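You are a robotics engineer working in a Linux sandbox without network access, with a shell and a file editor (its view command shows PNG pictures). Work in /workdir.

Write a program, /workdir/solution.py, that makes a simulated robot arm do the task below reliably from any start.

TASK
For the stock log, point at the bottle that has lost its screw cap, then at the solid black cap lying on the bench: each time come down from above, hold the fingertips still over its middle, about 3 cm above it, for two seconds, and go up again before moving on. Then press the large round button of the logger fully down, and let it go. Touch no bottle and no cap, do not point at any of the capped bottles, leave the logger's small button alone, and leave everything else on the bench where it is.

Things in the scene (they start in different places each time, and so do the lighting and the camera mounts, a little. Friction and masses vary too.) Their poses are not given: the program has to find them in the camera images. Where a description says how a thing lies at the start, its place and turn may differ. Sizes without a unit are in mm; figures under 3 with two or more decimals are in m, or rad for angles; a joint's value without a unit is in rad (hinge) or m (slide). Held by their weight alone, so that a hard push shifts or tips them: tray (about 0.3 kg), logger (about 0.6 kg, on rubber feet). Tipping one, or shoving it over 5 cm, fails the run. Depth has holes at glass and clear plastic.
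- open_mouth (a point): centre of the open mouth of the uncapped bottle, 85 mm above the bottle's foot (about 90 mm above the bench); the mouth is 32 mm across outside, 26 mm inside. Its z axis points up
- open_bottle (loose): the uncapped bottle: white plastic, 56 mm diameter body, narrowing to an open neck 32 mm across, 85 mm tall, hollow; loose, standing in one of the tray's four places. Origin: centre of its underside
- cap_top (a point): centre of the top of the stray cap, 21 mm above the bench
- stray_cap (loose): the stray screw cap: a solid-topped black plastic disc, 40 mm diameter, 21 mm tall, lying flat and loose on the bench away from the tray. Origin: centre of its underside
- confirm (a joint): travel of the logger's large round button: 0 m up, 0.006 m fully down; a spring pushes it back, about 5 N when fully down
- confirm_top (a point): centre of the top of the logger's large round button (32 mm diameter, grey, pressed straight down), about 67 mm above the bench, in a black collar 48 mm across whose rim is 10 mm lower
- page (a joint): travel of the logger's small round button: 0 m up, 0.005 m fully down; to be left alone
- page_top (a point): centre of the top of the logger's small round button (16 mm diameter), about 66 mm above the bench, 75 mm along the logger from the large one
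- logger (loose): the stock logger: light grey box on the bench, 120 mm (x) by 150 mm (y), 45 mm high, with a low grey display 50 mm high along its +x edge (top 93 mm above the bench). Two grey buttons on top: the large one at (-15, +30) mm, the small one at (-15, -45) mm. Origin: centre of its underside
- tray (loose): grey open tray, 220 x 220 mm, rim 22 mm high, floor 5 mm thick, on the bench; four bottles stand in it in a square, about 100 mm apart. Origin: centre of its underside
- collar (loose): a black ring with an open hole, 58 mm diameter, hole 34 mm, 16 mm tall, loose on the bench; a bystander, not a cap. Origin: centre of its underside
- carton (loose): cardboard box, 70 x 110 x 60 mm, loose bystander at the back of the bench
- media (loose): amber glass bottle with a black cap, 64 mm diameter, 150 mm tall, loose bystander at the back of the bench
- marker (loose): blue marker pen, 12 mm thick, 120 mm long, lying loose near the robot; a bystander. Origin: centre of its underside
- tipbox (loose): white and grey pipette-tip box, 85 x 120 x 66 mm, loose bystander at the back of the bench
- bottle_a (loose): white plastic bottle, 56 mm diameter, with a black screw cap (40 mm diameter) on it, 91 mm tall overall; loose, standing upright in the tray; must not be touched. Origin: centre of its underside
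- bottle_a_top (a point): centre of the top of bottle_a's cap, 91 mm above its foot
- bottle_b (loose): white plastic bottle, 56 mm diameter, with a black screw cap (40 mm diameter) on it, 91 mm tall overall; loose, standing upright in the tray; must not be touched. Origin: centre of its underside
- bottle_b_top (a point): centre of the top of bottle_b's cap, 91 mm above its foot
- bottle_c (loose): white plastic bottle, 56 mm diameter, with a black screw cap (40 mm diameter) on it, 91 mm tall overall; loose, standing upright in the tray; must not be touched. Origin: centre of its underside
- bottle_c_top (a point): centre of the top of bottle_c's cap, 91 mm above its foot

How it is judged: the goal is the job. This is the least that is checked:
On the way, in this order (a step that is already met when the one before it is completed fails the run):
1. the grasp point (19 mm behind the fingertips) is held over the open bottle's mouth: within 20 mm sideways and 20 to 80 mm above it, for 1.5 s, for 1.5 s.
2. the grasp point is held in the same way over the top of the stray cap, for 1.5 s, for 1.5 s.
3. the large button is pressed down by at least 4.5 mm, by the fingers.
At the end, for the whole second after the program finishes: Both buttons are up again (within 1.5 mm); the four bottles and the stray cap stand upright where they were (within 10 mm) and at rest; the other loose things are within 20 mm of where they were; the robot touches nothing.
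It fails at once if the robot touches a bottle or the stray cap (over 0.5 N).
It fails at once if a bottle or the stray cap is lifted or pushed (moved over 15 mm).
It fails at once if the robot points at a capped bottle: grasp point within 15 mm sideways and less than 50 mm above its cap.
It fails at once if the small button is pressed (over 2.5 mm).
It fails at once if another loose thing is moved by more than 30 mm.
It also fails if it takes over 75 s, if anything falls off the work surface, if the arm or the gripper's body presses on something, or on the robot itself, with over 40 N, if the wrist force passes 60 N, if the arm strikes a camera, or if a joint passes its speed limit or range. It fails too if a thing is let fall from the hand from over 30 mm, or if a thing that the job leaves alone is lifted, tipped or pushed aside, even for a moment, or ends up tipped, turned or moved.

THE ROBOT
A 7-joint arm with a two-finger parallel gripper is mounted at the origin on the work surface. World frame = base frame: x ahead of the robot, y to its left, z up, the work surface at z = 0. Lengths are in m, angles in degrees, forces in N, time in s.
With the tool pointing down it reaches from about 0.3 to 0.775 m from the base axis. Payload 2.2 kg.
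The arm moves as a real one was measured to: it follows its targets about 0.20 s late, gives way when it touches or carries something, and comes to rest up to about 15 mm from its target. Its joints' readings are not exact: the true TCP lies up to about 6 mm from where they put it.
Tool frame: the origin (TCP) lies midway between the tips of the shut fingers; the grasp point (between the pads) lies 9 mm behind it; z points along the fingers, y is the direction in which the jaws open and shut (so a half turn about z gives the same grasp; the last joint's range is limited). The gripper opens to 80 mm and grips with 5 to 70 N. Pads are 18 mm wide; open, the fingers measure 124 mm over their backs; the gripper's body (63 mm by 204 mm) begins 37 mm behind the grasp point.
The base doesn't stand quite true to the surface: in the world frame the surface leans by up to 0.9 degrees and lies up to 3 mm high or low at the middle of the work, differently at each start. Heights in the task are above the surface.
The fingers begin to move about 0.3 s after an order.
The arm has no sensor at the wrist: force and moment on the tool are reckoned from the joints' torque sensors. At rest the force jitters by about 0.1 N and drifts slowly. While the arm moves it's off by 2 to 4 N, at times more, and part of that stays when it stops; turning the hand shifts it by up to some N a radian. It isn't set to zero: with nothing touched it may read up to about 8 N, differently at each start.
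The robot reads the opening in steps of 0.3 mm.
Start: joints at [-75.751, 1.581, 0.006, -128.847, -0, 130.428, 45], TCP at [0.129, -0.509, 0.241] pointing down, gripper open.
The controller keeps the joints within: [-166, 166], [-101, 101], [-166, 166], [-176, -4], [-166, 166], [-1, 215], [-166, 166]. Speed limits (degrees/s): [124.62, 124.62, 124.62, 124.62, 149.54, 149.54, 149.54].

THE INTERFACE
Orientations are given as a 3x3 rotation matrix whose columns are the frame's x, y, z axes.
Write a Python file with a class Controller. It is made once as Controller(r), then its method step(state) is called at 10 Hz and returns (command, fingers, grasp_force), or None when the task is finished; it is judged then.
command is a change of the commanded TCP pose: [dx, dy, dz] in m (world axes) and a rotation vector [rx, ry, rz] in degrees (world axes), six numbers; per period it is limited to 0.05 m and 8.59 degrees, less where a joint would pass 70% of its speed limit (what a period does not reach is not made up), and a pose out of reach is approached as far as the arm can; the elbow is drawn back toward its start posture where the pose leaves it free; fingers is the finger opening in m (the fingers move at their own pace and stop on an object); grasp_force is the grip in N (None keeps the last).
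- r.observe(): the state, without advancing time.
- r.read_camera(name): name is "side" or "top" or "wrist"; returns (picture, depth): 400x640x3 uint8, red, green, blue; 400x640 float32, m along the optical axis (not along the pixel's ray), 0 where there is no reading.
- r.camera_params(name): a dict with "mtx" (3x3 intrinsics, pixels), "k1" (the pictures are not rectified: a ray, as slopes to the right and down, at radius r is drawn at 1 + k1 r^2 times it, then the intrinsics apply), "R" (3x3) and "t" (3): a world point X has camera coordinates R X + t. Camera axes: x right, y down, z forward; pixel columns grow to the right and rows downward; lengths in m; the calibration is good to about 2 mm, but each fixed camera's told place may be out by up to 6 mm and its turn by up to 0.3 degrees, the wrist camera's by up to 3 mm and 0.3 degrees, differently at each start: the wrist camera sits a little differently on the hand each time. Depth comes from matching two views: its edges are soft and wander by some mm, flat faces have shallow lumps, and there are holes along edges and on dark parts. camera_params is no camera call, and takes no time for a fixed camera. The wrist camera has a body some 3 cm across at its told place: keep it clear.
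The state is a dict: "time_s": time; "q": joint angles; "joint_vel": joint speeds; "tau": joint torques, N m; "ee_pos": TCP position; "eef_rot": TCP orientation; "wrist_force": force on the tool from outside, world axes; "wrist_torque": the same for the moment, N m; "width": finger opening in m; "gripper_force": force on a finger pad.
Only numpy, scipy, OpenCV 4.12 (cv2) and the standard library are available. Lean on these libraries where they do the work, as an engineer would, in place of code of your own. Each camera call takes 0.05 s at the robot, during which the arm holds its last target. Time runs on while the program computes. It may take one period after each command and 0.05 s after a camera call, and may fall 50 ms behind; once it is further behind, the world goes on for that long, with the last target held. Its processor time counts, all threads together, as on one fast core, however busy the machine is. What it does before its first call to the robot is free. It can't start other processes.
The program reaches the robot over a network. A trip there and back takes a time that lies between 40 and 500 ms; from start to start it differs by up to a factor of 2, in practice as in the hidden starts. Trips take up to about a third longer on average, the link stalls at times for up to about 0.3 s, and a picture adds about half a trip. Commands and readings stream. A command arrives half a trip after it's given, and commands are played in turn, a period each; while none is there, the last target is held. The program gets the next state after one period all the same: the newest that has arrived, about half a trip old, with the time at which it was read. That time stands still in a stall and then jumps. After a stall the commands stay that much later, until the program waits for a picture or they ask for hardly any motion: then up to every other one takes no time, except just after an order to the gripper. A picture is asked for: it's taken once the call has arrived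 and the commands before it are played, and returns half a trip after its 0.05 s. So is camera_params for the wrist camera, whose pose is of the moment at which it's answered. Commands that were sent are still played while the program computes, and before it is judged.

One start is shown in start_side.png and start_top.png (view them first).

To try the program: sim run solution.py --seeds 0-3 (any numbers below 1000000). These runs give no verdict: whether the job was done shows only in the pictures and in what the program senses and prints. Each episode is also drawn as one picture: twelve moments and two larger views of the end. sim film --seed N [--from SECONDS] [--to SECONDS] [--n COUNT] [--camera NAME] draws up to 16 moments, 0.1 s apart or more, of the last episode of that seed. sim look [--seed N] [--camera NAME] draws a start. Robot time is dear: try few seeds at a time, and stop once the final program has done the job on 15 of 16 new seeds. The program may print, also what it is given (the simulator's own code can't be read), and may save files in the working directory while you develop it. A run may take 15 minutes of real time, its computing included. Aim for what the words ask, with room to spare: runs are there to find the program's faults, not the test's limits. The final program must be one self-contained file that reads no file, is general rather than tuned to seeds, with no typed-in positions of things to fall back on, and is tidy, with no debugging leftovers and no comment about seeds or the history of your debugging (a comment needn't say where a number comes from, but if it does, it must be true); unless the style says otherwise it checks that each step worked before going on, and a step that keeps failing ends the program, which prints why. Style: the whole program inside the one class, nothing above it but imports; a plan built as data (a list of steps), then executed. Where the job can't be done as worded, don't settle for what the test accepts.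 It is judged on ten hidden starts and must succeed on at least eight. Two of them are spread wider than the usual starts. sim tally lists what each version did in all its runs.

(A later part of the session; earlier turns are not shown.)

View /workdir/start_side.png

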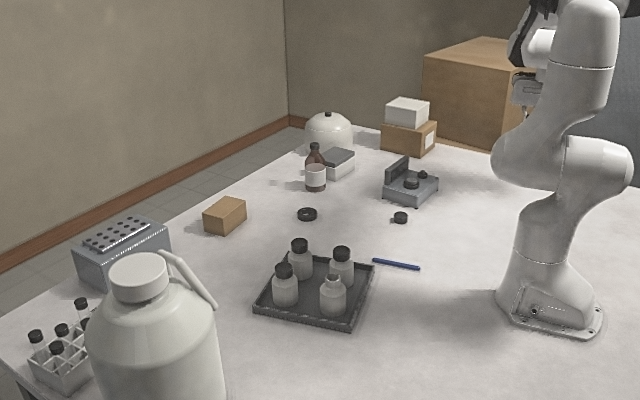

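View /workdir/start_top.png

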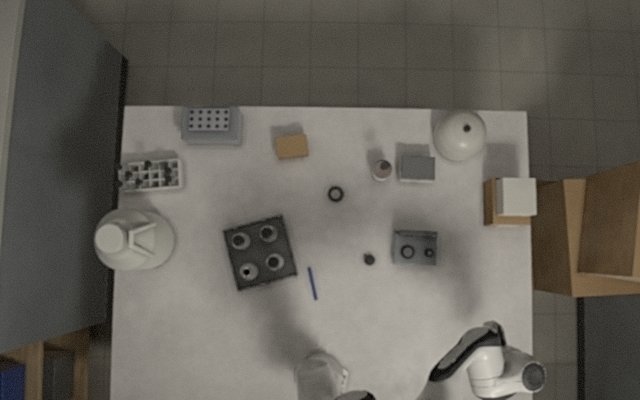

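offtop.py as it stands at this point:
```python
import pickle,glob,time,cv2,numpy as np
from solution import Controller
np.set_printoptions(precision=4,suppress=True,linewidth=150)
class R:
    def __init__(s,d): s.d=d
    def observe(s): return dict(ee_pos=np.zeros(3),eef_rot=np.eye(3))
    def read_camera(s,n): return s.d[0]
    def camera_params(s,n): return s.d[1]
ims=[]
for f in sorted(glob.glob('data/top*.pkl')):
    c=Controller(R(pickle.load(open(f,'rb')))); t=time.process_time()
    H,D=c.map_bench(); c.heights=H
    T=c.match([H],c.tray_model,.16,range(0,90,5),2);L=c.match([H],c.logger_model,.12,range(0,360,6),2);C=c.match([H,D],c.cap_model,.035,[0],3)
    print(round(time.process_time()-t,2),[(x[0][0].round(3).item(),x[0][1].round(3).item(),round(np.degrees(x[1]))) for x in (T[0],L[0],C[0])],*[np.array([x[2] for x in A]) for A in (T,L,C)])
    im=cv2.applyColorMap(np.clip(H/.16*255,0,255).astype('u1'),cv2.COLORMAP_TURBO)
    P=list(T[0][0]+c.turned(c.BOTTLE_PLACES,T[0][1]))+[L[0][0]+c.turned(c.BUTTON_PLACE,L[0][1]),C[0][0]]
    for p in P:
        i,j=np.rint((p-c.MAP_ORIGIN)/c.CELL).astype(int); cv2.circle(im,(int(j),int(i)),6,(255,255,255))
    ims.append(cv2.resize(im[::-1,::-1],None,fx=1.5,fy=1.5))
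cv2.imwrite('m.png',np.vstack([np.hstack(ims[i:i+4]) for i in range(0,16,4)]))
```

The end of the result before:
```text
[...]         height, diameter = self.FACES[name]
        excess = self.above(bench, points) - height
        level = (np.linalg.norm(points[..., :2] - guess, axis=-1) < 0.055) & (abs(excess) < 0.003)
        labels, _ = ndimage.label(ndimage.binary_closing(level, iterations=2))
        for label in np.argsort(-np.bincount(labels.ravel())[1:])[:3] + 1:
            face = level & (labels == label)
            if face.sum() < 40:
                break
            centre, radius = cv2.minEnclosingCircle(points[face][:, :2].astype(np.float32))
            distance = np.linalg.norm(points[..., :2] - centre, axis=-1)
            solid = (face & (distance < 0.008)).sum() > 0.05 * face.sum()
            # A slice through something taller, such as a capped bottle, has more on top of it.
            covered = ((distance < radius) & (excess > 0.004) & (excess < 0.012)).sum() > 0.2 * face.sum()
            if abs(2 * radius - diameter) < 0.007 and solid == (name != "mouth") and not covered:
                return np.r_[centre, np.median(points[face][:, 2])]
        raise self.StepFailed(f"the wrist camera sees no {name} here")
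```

```bash
cd /workdir; cat > holes.py <<'E'
exec(open('offtop.py').read().split('ims=[]')[0])
from scipy import ndimage as ni
for f in sorted(glob.glob('data/top*.pkl')):
    d=pickle.load(open(f,'rb')); c=Controller(R(d)); c.come_to_rest=lambda:[]; list(c.survey()); P=d[1]; o=[]
    for p,z,w in ((c.guesses['cap'][0],.02,7),(c.tray[0],.05,30),(c.guesses['button'][0],.06,12)):
        u=P['mtx']@(P['R']@np.r_[p,z]+P['t']); u,v=(u[:2]/u[2]).astype(int)
        h=d[0][1][v-w:v+w,u-w:u+w]==0; o.append((int(h.sum()),int(ni.binary_opening(h,np.ones((2,2))).sum()),int(d[0][0][v-w:v+w,u-w:u+w].mean(-1).min())))
    print(o)
E
python3 holes.py; sim run solution.py --seeds 100-103
```

```text
[(0, 0, 27), (78, 18, 0), (1, 0, 22)]
[(0, 0, 32), (56, 4, 0), (5, 0, 23)]
[(1, 0, 40), (76, 19, 16), (4, 0, 42)]
[(1, 0, 38), (60, 4, 20), (1, 0, 45)]
[(0, 0, 21), (45, 6, 0), (22, 13, 18)]
[(0, 0, 54), (55, 21, 24), (5, 0, 48)]
[(0, 0, 35), (61, 0, 0), (4, 0, 29)]
[(1, 0, 42), (51, 0, 23), (6, 0, 45)]
[(0, 0, 29), (24, 0, 0), (23, 8, 19)]
[(3, 0, 37), (72, 9, 11), (1, 0, 32)]
[(2, 0, 63), (135, 60, 0), (0, 0, 14)]
[(0, 0, 47), (52, 4, 24), (6, 0, 26)]
[(2, 0, 31), (55, 8, 0), (2, 0, 27)]
[(1, 0, 30), (41, 0, 0), (2, 0, 19)]
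[(1, 0, 31), (74, 14, 0), (2, 0, 40)]
[(0, 0, 61), (38, 0, 19), (3, 0, 49)]
seed 100: ran (48.68 s, 0.72 s of it while the program computed)
  peaks (forces smoothed over 0.04 s; joint_speed as a share of its limit): {'wrist_N': 13.55, 'joint_speed': 0.28}
  printed:
    Pointed at the mouth: 0 mm aside, 31 mm above.
    Pointed at the cap: 0 mm aside, 31 mm above.
    Pressed the button to its stop: 11 N, 6.0 mm down.
    The button is up again: 1.6 mm aside, +0.1 mm in height.
    Job done after 47.0 s.
seed 101: ran (45.74 s, 0.48 s of it while the program computed)
  peaks (forces smoothed over 0.04 s; joint_speed as a share of its limit): {'wrist_N': 13.41, 'joint_speed': 0.28}
  printed:
    Pointed at the mouth: 2 mm aside, 31 mm above.
    Pointed at the cap: 1 mm aside, 30 mm above.
    Pressed the button to its stop: 10 N, 6.4 mm down.
    The button is up again: 1.1 mm aside, -0.0 mm in height.
    Job done after 44.1 s.
seed 102: ran (47.32 s, 0.52 s of it while the program computed)
  peaks (forces smoothed over 0.04 s; joint_speed as a share of its limit): {'wrist_N': 14.25, 'joint_speed': 0.3}
  printed:
    Pointed at the mouth: 0 mm aside, 31 mm above.
    Pointed at the cap: 0 mm aside, 30 mm above.
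    Pressed the button to its stop: 10 N, 2.7 mm down.
    The button is up again: 2.0 mm aside, +0.2 mm in height.
    Job done after 45.5 s.
seed 103: ran (49.31 s, 0.83 s of it while the program computed)
  peaks (forces smoothed over 0.04 s; joint_speed as a share of its limit): {'wrist_N': 13.72, 'joint_speed': 0.31}
  printed:
    Pointed at the mouth: 0 mm aside, 31 mm above.
    Pointed at the cap: 1 mm aside, 31 mm above.
    Pressed the button to its stop: 10 N, 5.9 mm down.
    The button is up again: 2.7 mm aside, -0.0 mm in height.
    Job done after 47.5 s.
seed 100 drawn, picture: /workdir/pics/film_27_100.png
seed 101 drawn, picture: /workdir/pics/film_27_101.png
seed 102 drawn, picture: /workdir/pics/film_27_102.png
seed 103 drawn, picture: /workdir/pics/film_27_103.png
4 run
```

```bash
cd /workdir; cat > tail.py <<'E'

Base = Controller
class Controller(Base):
    def press(s, name):
        for c in super().press(name):
            yield c
            t=s.targets[name]; print(s.state['time_s'], round(1e3*(s.position-t)[2],1), np.round(1e3*(s.state['ee_pos']-t),1), np.round(s.state['wrist_force'],1))
E
cat solution.py tail.py > dev.py; sim run dev.py --seeds 102
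```

```text
seed 102: ran (47.73 s, 0.91 s of it while the program computed)
  peaks (forces smoothed over 0.04 s; joint_speed as a share of its limit): {'wrist_N': 14.26, 'joint_speed': 0.31}
  printed:
    Pointed at the mouth: 0 mm aside, 31 mm above.
    Pointed at the cap: 0 mm aside, 30 mm above.
    39.7 11.8 [-1.3  0.5 13.4] [ 4.  -3.   0.4]
    39.7917 10.6 [-1.3  0.5 13.4] [ 4.2 -3.   0.5]
    39.7917 9.4 [-1.3  0.5 13.4] [ 4.2 -3.   0.5]
    40.0 8.2 [-1.2  0.6 13.3] [ 4.5 -3.5  0.5]
    40.1 7.0 [-1.2  0.6 12.8] [ 4.2 -3.6  0. ]
    40.2 5.8 [-1.2  0.6 12.1] [ 4.2 -3.2  0.3]
    40.3 4.6 [-1.3  0.7 11.1] [ 3.8 -2.8  0.1]
    40.4083 3.4 [-1.4  0.7  9.9] [ 4.2 -2.9  0.4]
    40.5083 2.2 [-1.5  0.8  8.6] [ 4.  -2.4  0.1]
    40.6 1.0 [-1.6  0.8  7.4] [ 4.4 -2.5 -0.6]
    40.7083 -0.2 [-1.7  0.8  6.1] [ 4.8 -3.4  0. ]
    40.8 -1.4 [-1.8  0.9  5. ] [ 4.1 -2.6 -0.3]
    40.9083 -2.6 [-1.9  1.   3.7] [ 3.8 -3.4  0. ]
    41.0 -3.8 [-1.9  1.   3.2] [ 4.  -3.5  1.5]
    41.1 -5.0 [-1.9  1.   3. ] [ 3.7 -3.3  1.7]
    41.2 -6.2 [-1.9  1.   2.7] [ 3.5 -3.1  2.1]
    41.3 -7.4 [-1.9  1.   2. ] [ 3.6 -3.4  2.2]
    41.4 -8.6 [-1.9  1.   1.3] [ 2.9 -4.   2.9]
    41.5 -9.8 [-1.9  1.   0.6] [ 2.2 -4.2  2.9]
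    41.6083 -11.0 [-1.9  1.  -0.1] [ 2.7 -4.1  3. ]
    41.7 -12.2 [-1.9  1.  -0.6] [ 3.7 -3.8  3. ]
    41.7917 -13.4 [-1.9  1.  -1.2] [ 3.2 -4.2  4. ]
    41.9 -14.6 [-1.9  1.  -1.8] [ 3.4 -3.5  4.2]
    42.0 -15.8 [-1.9  1.  -2.5] [ 2.9 -2.8  4.9]
    42.1 -17.0 [-1.9  1.  -2.6] [ 1.  -2.7  7.2]
    42.1917 -18.2 [-1.9  1.  -2.6] [ 1.  -2.8  7.5]
    42.3 -19.4 [-1.9  1.  -2.6] [ 1.2 -2.9  7.6]
    42.4083 -20.6 [-1.9  1.  -2.7] [ 1.1 -2.7  8.5]
    42.5 -21.8 [-1.9  1.  -2.7] [ 0.8 -2.7  9. ]
    42.6 -23.0 [-1.9  1.  -2.7] [ 0.3 -2.6  9.8]
    42.7 -24.2 [-1.9  1.  -2.7] [-0.2 -2.4 10.4]
    Pressed the button to its stop: 10 N, 2.7 mm down.
    The button is up again: 1.5 mm aside, +0.1 mm in height.
    Job done after 46.0 s.
seed 102 drawn, picture: /workdir/pics/film_28_102.png
1 run
```

```bash
cd /workdir; sim run solution.py --seeds 104-109 | grep -v printed:
```

```text
seed 104: ran (43.86 s, 0.72 s of it while the program computed)
  peaks (forces smoothed over 0.04 s; joint_speed as a share of its limit): {'wrist_N': 11.09, 'joint_speed': 0.28}
    Pointed at the mouth: 1 mm aside, 31 mm above.
    Pointed at the cap: 2 mm aside, 31 mm above.
    Pressed the button to its stop: 10 N, 6.3 mm down.
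    The button is up again: 2.3 mm aside, -0.2 mm in height.
    Job done after 42.1 s.
seed 105: ran (48.06 s, 0.75 s of it while the program computed)
  peaks (forces smoothed over 0.04 s; joint_speed as a share of its limit): {'wrist_N': 14.37, 'joint_speed': 0.47}
    Pointed at the mouth: 0 mm aside, 31 mm above.
    Pointed at the cap: 1 mm aside, 30 mm above.
    Pressed the button to its stop: 10 N, 6.3 mm down.
    The button is up again: 1.3 mm aside, +0.2 mm in height.
    Job done after 46.2 s.
seed 106: ran (45.71 s, 0.81 s of it while the program computed)
  peaks (forces smoothed over 0.04 s; joint_speed as a share of its limit): {'wrist_N': 12.9, 'joint_speed': 0.29}
    Pointed at the mouth: 1 mm aside, 31 mm above.
    Pointed at the cap: 1 mm aside, 30 mm above.
    Pressed the button to its stop: 10 N, 6.5 mm down.
    The button is up again: 2.0 mm aside, +0.2 mm in height.
    Job done after 44.0 s.
seed 107: ran (46.95 s, 0.82 s of it while the program computed)
  peaks (forces smoothed over 0.04 s; joint_speed as a share of its limit): {'wrist_N': 11.64, 'joint_speed': 0.31}
    Pointed at the mouth: 0 mm aside, 31 mm above.
    Pointed at the cap: 0 mm aside, 31 mm above.
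    Pressed the button to its stop: 10 N, 4.4 mm down.
    The button is up again: 2.0 mm aside, +0.1 mm in height.
    Job done after 45.2 s.
seed 108: ran (45.7 s, 0.7 s of it while the program computed)
  peaks (forces smoothed over 0.04 s; joint_speed as a share of its limit): {'wrist_N': 14.11, 'joint_speed': 0.54}
    Pointed at the mouth: 0 mm aside, 31 mm above.
    Pointed at the cap: 1 mm aside, 32 mm above.
    Pressed the button to its stop: 11 N, 4.5 mm down.
    The button is up again: 2.6 mm aside, +0.1 mm in height.
    Job done after 43.8 s.
seed 109: ran (44.84 s, 0.81 s of it while the program computed)
  peaks (forces smoothed over 0.04 s; joint_speed as a share of its limit): {'wrist_N': 13.93, 'joint_speed': 0.3}
    Pointed at the mouth: 1 mm aside, 32 mm above.
    Pointed at the cap: 0 mm aside, 31 mm above.
    Pressed the button to its stop: 10 N, 6.0 mm down.
    The button is up again: 3.2 mm aside, +0.2 mm in height.
    Job done after 43.2 s.
seed 104 drawn, picture: /workdir/pics/film_34_104.png
seed 105 drawn, picture: /workdir/pics/film_34_105.png
seed 106 drawn, picture: /workdir/pics/film_34_106.png
seed 107 drawn, picture: /workdir/pics/film_34_107.png
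seed 108 drawn, picture: /workdir/pics/film_34_108.png
seed 109 drawn, picture: /workdir/pics/film_34_109.png
6 run
```

```bash
cd /workdir; sim run solution.py --seeds 110-115 | grep -v printed:; python3 -c "
import cv2,glob,numpy as np
for k,ss in enumerate((range(100,108),range(108,116))):
    a=[]
    for s in ss:
        im=cv2.imread(sorted(glob.glob(f'pics/film_*_{s}.png'))[0]); a.append(cv2.resize(np.hstack([im[:225,:300],im[:225,900:],im[225:450,600:900],im[450:675,900:],cv2.resize(im[675:],(600,225))]),None,fx=1.1,fy=1.1))
    cv2.imwrite(f'm{k}.png',np.vstack(a))"
```

View /workdir/m0.png

View /workdir/m1.png

```text
seed 110: ran (47.73 s, 0.43 s of it while the program computed)
  peaks (forces smoothed over 0.04 s; joint_speed as a share of its limit): {'wrist_N': 16.99, 'joint_speed': 0.42}
    Pointed at the mouth: 0 mm aside, 31 mm above.
    Pointed at the cap: 1 mm aside, 32 mm above.
    Pressed the button to its stop: 11 N, 7.7 mm down.
    The button is up again: 1.3 mm aside, -0.1 mm in height.
    Job done after 45.9 s.
seed 111: ran (46.61 s, 1.11 s of it while the program computed)
  peaks (forces smoothed over 0.04 s; joint_speed as a share of its limit): {'wrist_N': 14.38, 'joint_speed': 0.42}
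    Pointed at the mouth: 1 mm aside, 31 mm above.
    Pointed at the cap: 0 mm aside, 31 mm above.
    Pressed the button to its stop: 11 N, 6.1 mm down.
    The button is up again: 0.9 mm aside, +0.2 mm in height.
    Job done after 44.8 s.
seed 112: ran (46.31 s, 0.69 s of it while the program computed)
  peaks (forces smoothed over 0.04 s; joint_speed as a share of its limit): {'wrist_N': 14.3, 'joint_speed': 0.38}
    Pointed at the mouth: 0 mm aside, 31 mm above.
    Pointed at the cap: 1 mm aside, 30 mm above.
    Pressed the button to its stop: 10 N, 6.0 mm down.
    The button is up again: 2.7 mm aside, -0.2 mm in height.
    Job done after 44.7 s.
seed 113: ran (44.83 s, 0.85 s of it while the program computed)
  peaks (forces smoothed over 0.04 s; joint_speed as a share of its limit): {'wrist_N': 13.2, 'joint_speed': 0.39}
    Pointed at the mouth: 1 mm aside, 31 mm above.
    Pointed at the cap: 2 mm aside, 31 mm above.
    Pressed the button to its stop: 11 N, 6.0 mm down.
    The button is up again: 2.7 mm aside, +0.4 mm in height.
    Job done after 43.1 s.
seed 114: ran (48.0 s, 0.69 s of it while the program computed)
  peaks (forces smoothed over 0.04 s; joint_speed as a share of its limit): {'wrist_N': 12.27, 'joint_speed': 0.29}
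    Pointed at the mouth: 1 mm aside, 31 mm above.
    Pointed at the cap: 1 mm aside, 30 mm above.
    Pressed the button to its stop: 10 N, 4.5 mm down.
    The button is up again: 1.9 mm aside, +0.1 mm in height.
    Job done after 46.0 s.
seed 115: ran (45.54 s, 0.63 s of it while the program computed)
  peaks (forces smoothed over 0.04 s; joint_speed as a share of its limit): {'wrist_N': 14.16, 'joint_speed': 0.32}
    Pointed at the mouth: 1 mm aside, 31 mm above.
    Pointed at the cap: 0 mm aside, 30 mm above.
    Pressed the button to its stop: 11 N, 2.8 mm down.
    The button is up again: 2.7 mm aside, +0.2 mm in height.
    Job done after 43.9 s.
seed 110 drawn, picture: /workdir/pics/film_40_110.png
seed 111 drawn, picture: /workdir/pics/film_40_111.png
seed 112 drawn, picture: /workdir/pics/film_40_112.png
seed 113 drawn, picture: /workdir/pics/film_40_113.png
seed 114 drawn, picture: /workdir/pics/film_40_114.png
seed 115 drawn, picture: /workdir/pics/film_40_115.png
6 run
```

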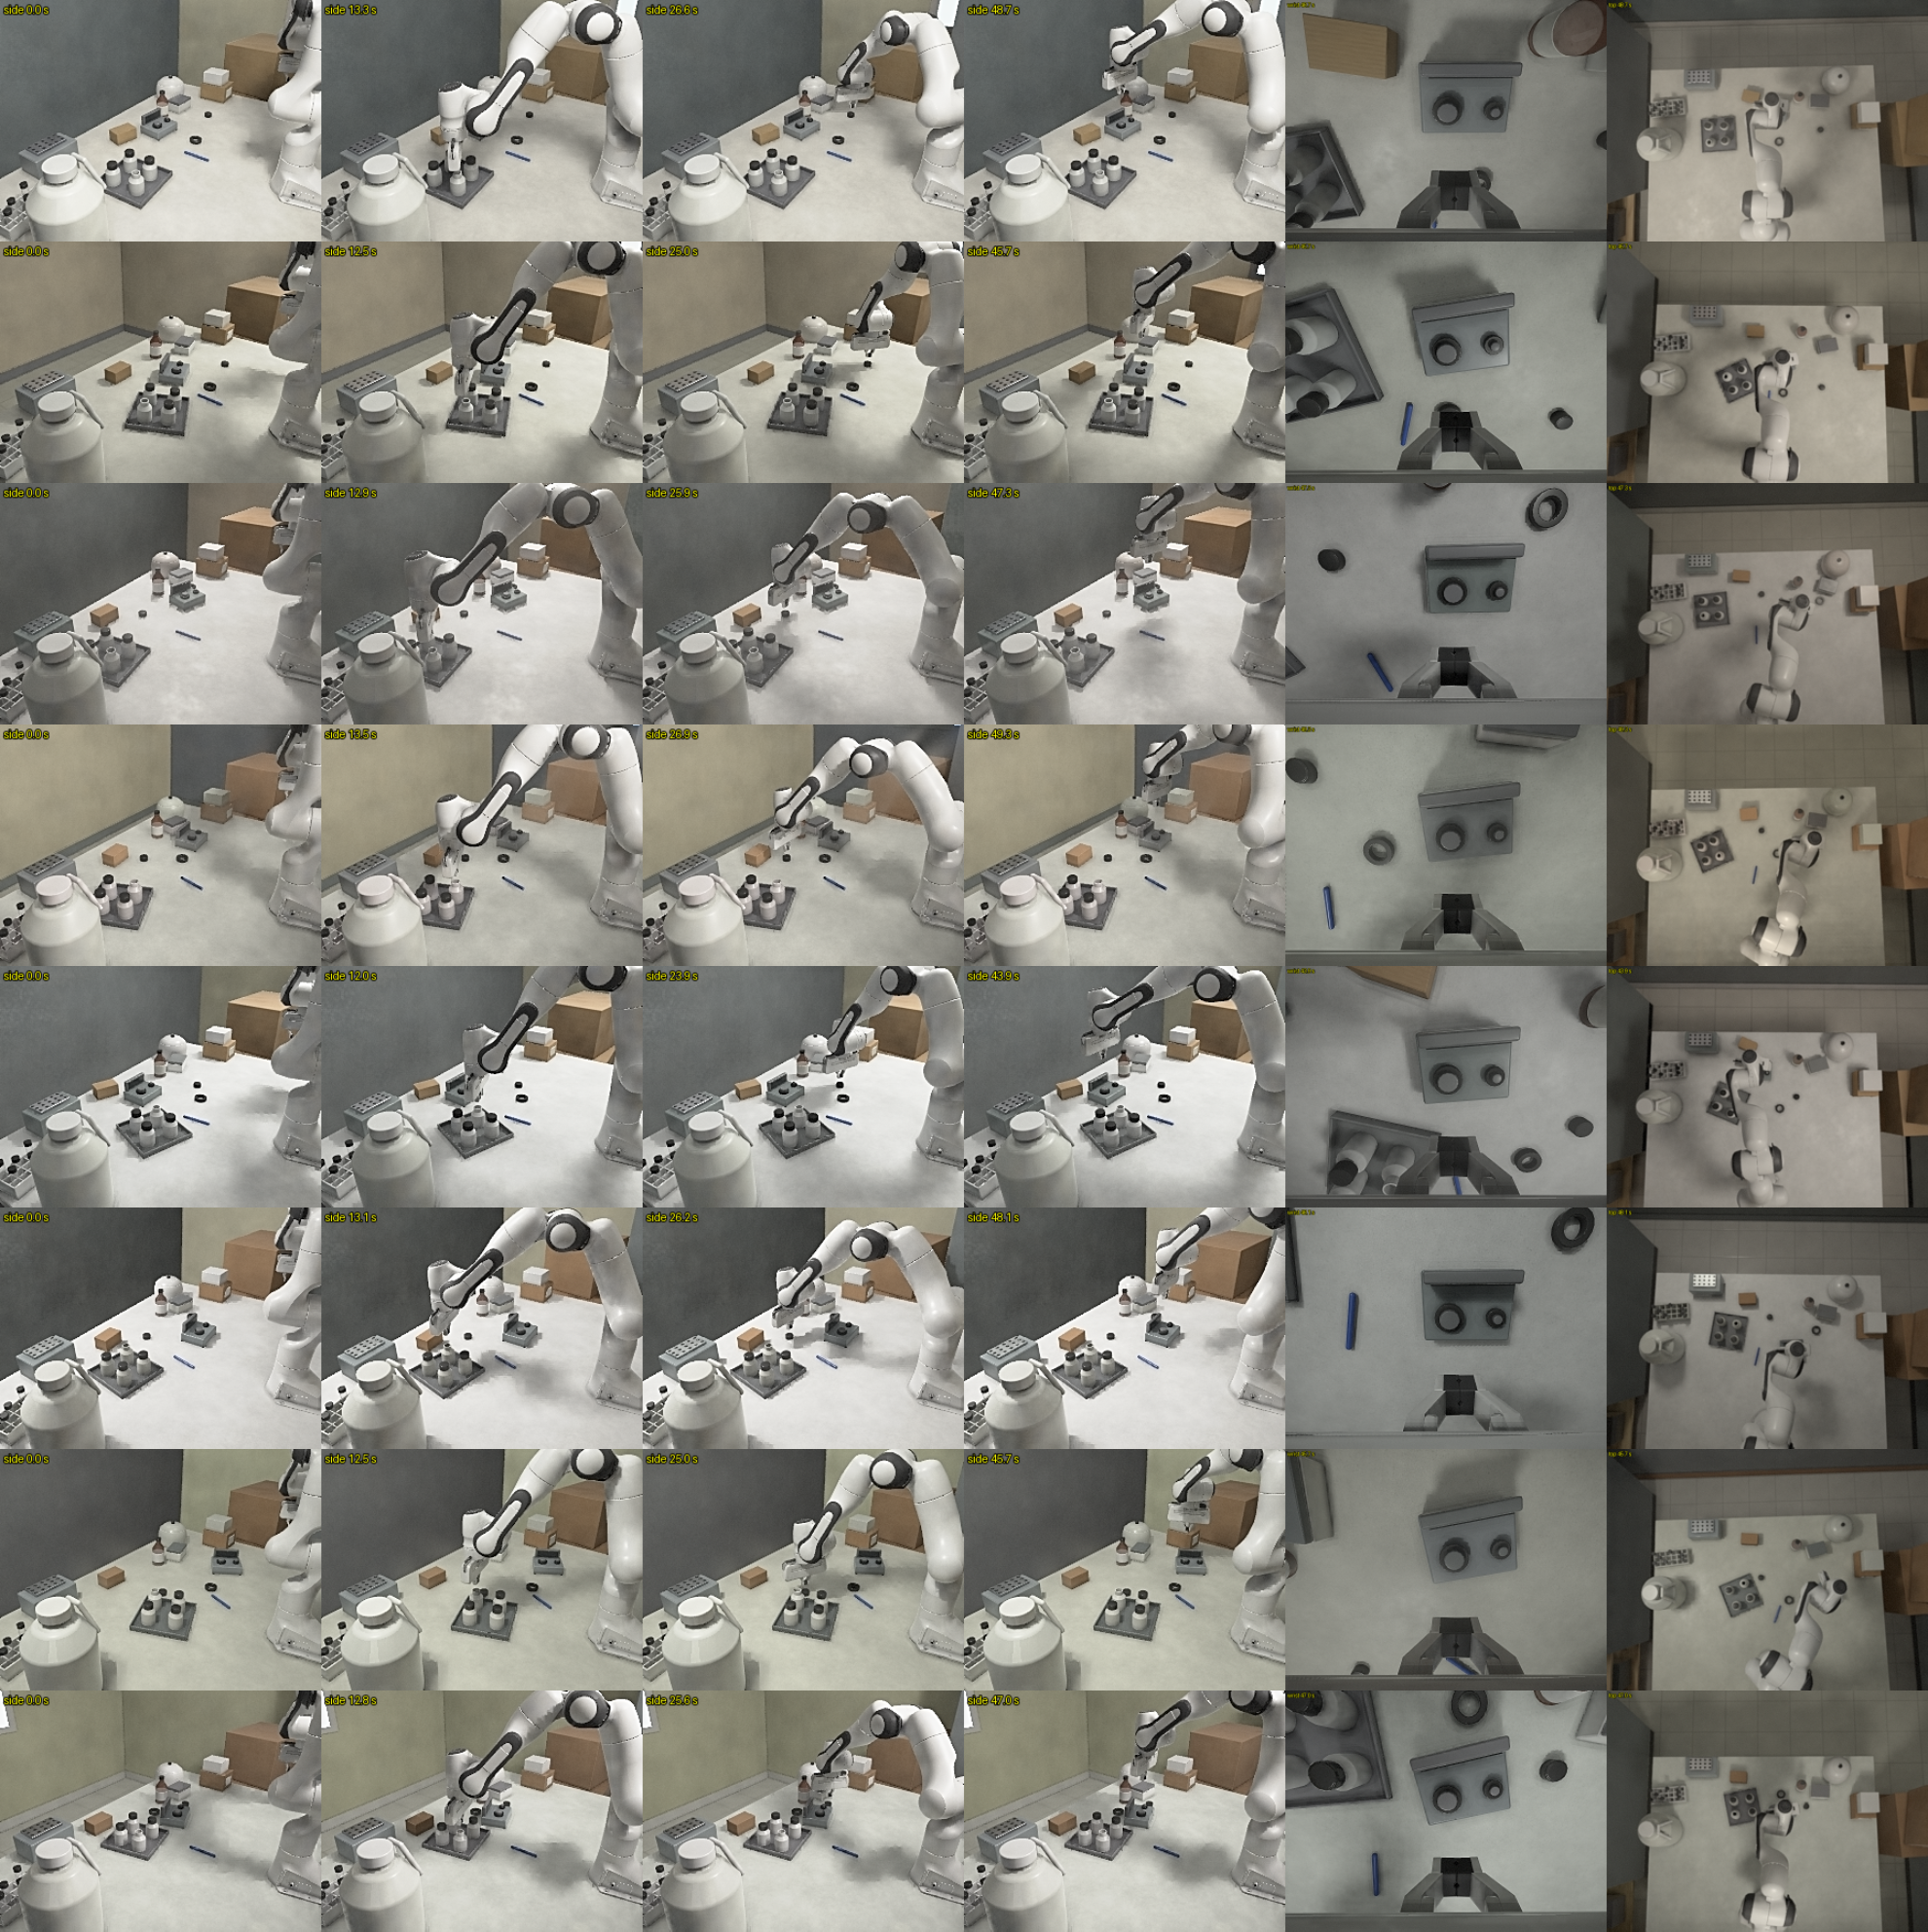

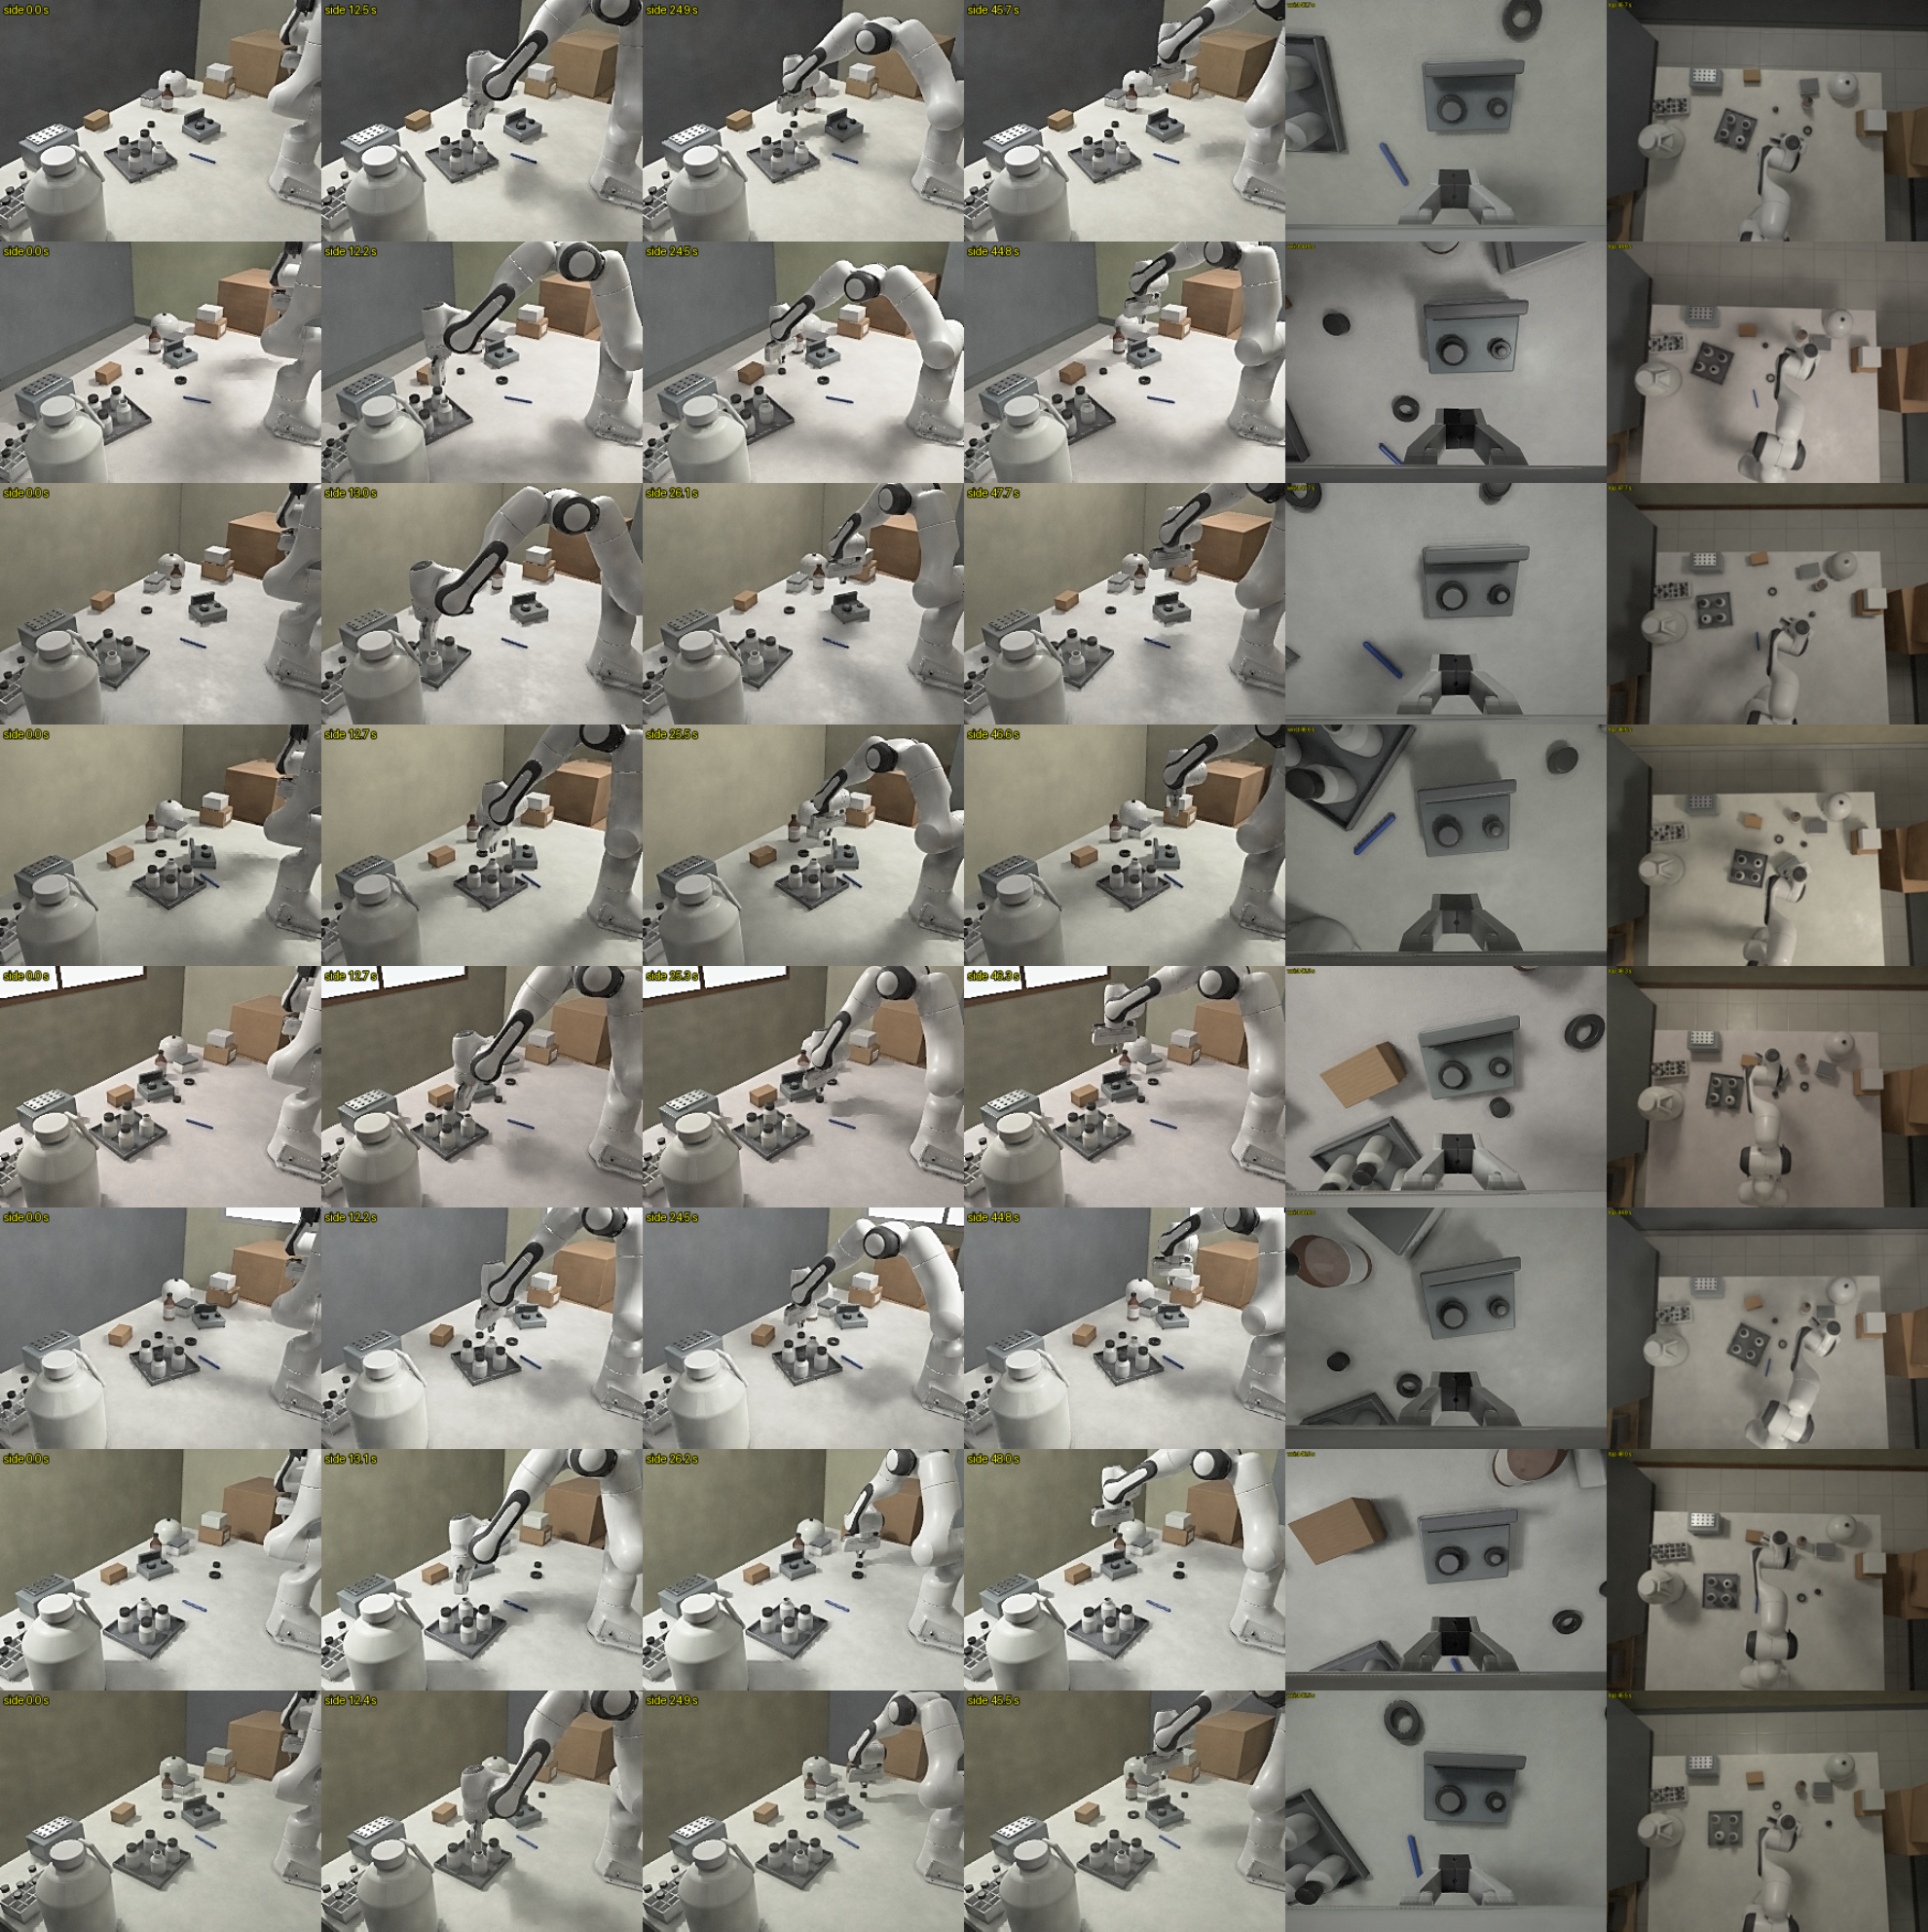

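```bash
cd /workdir; rm -rf data dev.py tail.py probe.py grab.py an.py vis.py v2.py prof.py gaps.py holes.py offtop.py m*.png __pycache__; grep -ciE "dbg|seed" solution.py; sim tally; ls
```

```text
0
version 1, probe.py: 2 runs, on seeds 1-2; peak wrist force 1 N, highest fall 0 mm, largest shift of a thing to be left alone 0 mm
version 2, grab.py: 16 runs, on seeds 10-25; peak wrist force 0 N, highest fall 0 mm, largest shift of a thing to be left alone 0 mm
version 3, solution.py: 1 runs, on seeds 1; peak wrist force 1 N, highest fall 0 mm, largest shift of a thing to be left alone 0 mm
version 4, dev.py: 1 runs, on seeds 1; peak wrist force 14 N, highest fall 0 mm, largest shift of a thing to be left alone 0 mm
version 5, dev.py: 3 runs, on seeds 14,21,23; peak wrist force 18 N, highest fall 0 mm, largest shift of a thing to be left alone 0 mm
version 6, solution.py as it stands: 16 runs, on seeds 100-115; peak wrist force 17 N, highest fall 0 mm, largest shift of a thing to be left alone 0 mm
version 7, dev.py: 1 runs, on seeds 102; peak wrist force 14 N, highest fall 0 mm, largest shift of a thing to be left alone 0 mm
pics
solution.py
start_side.png
start_top.png
```

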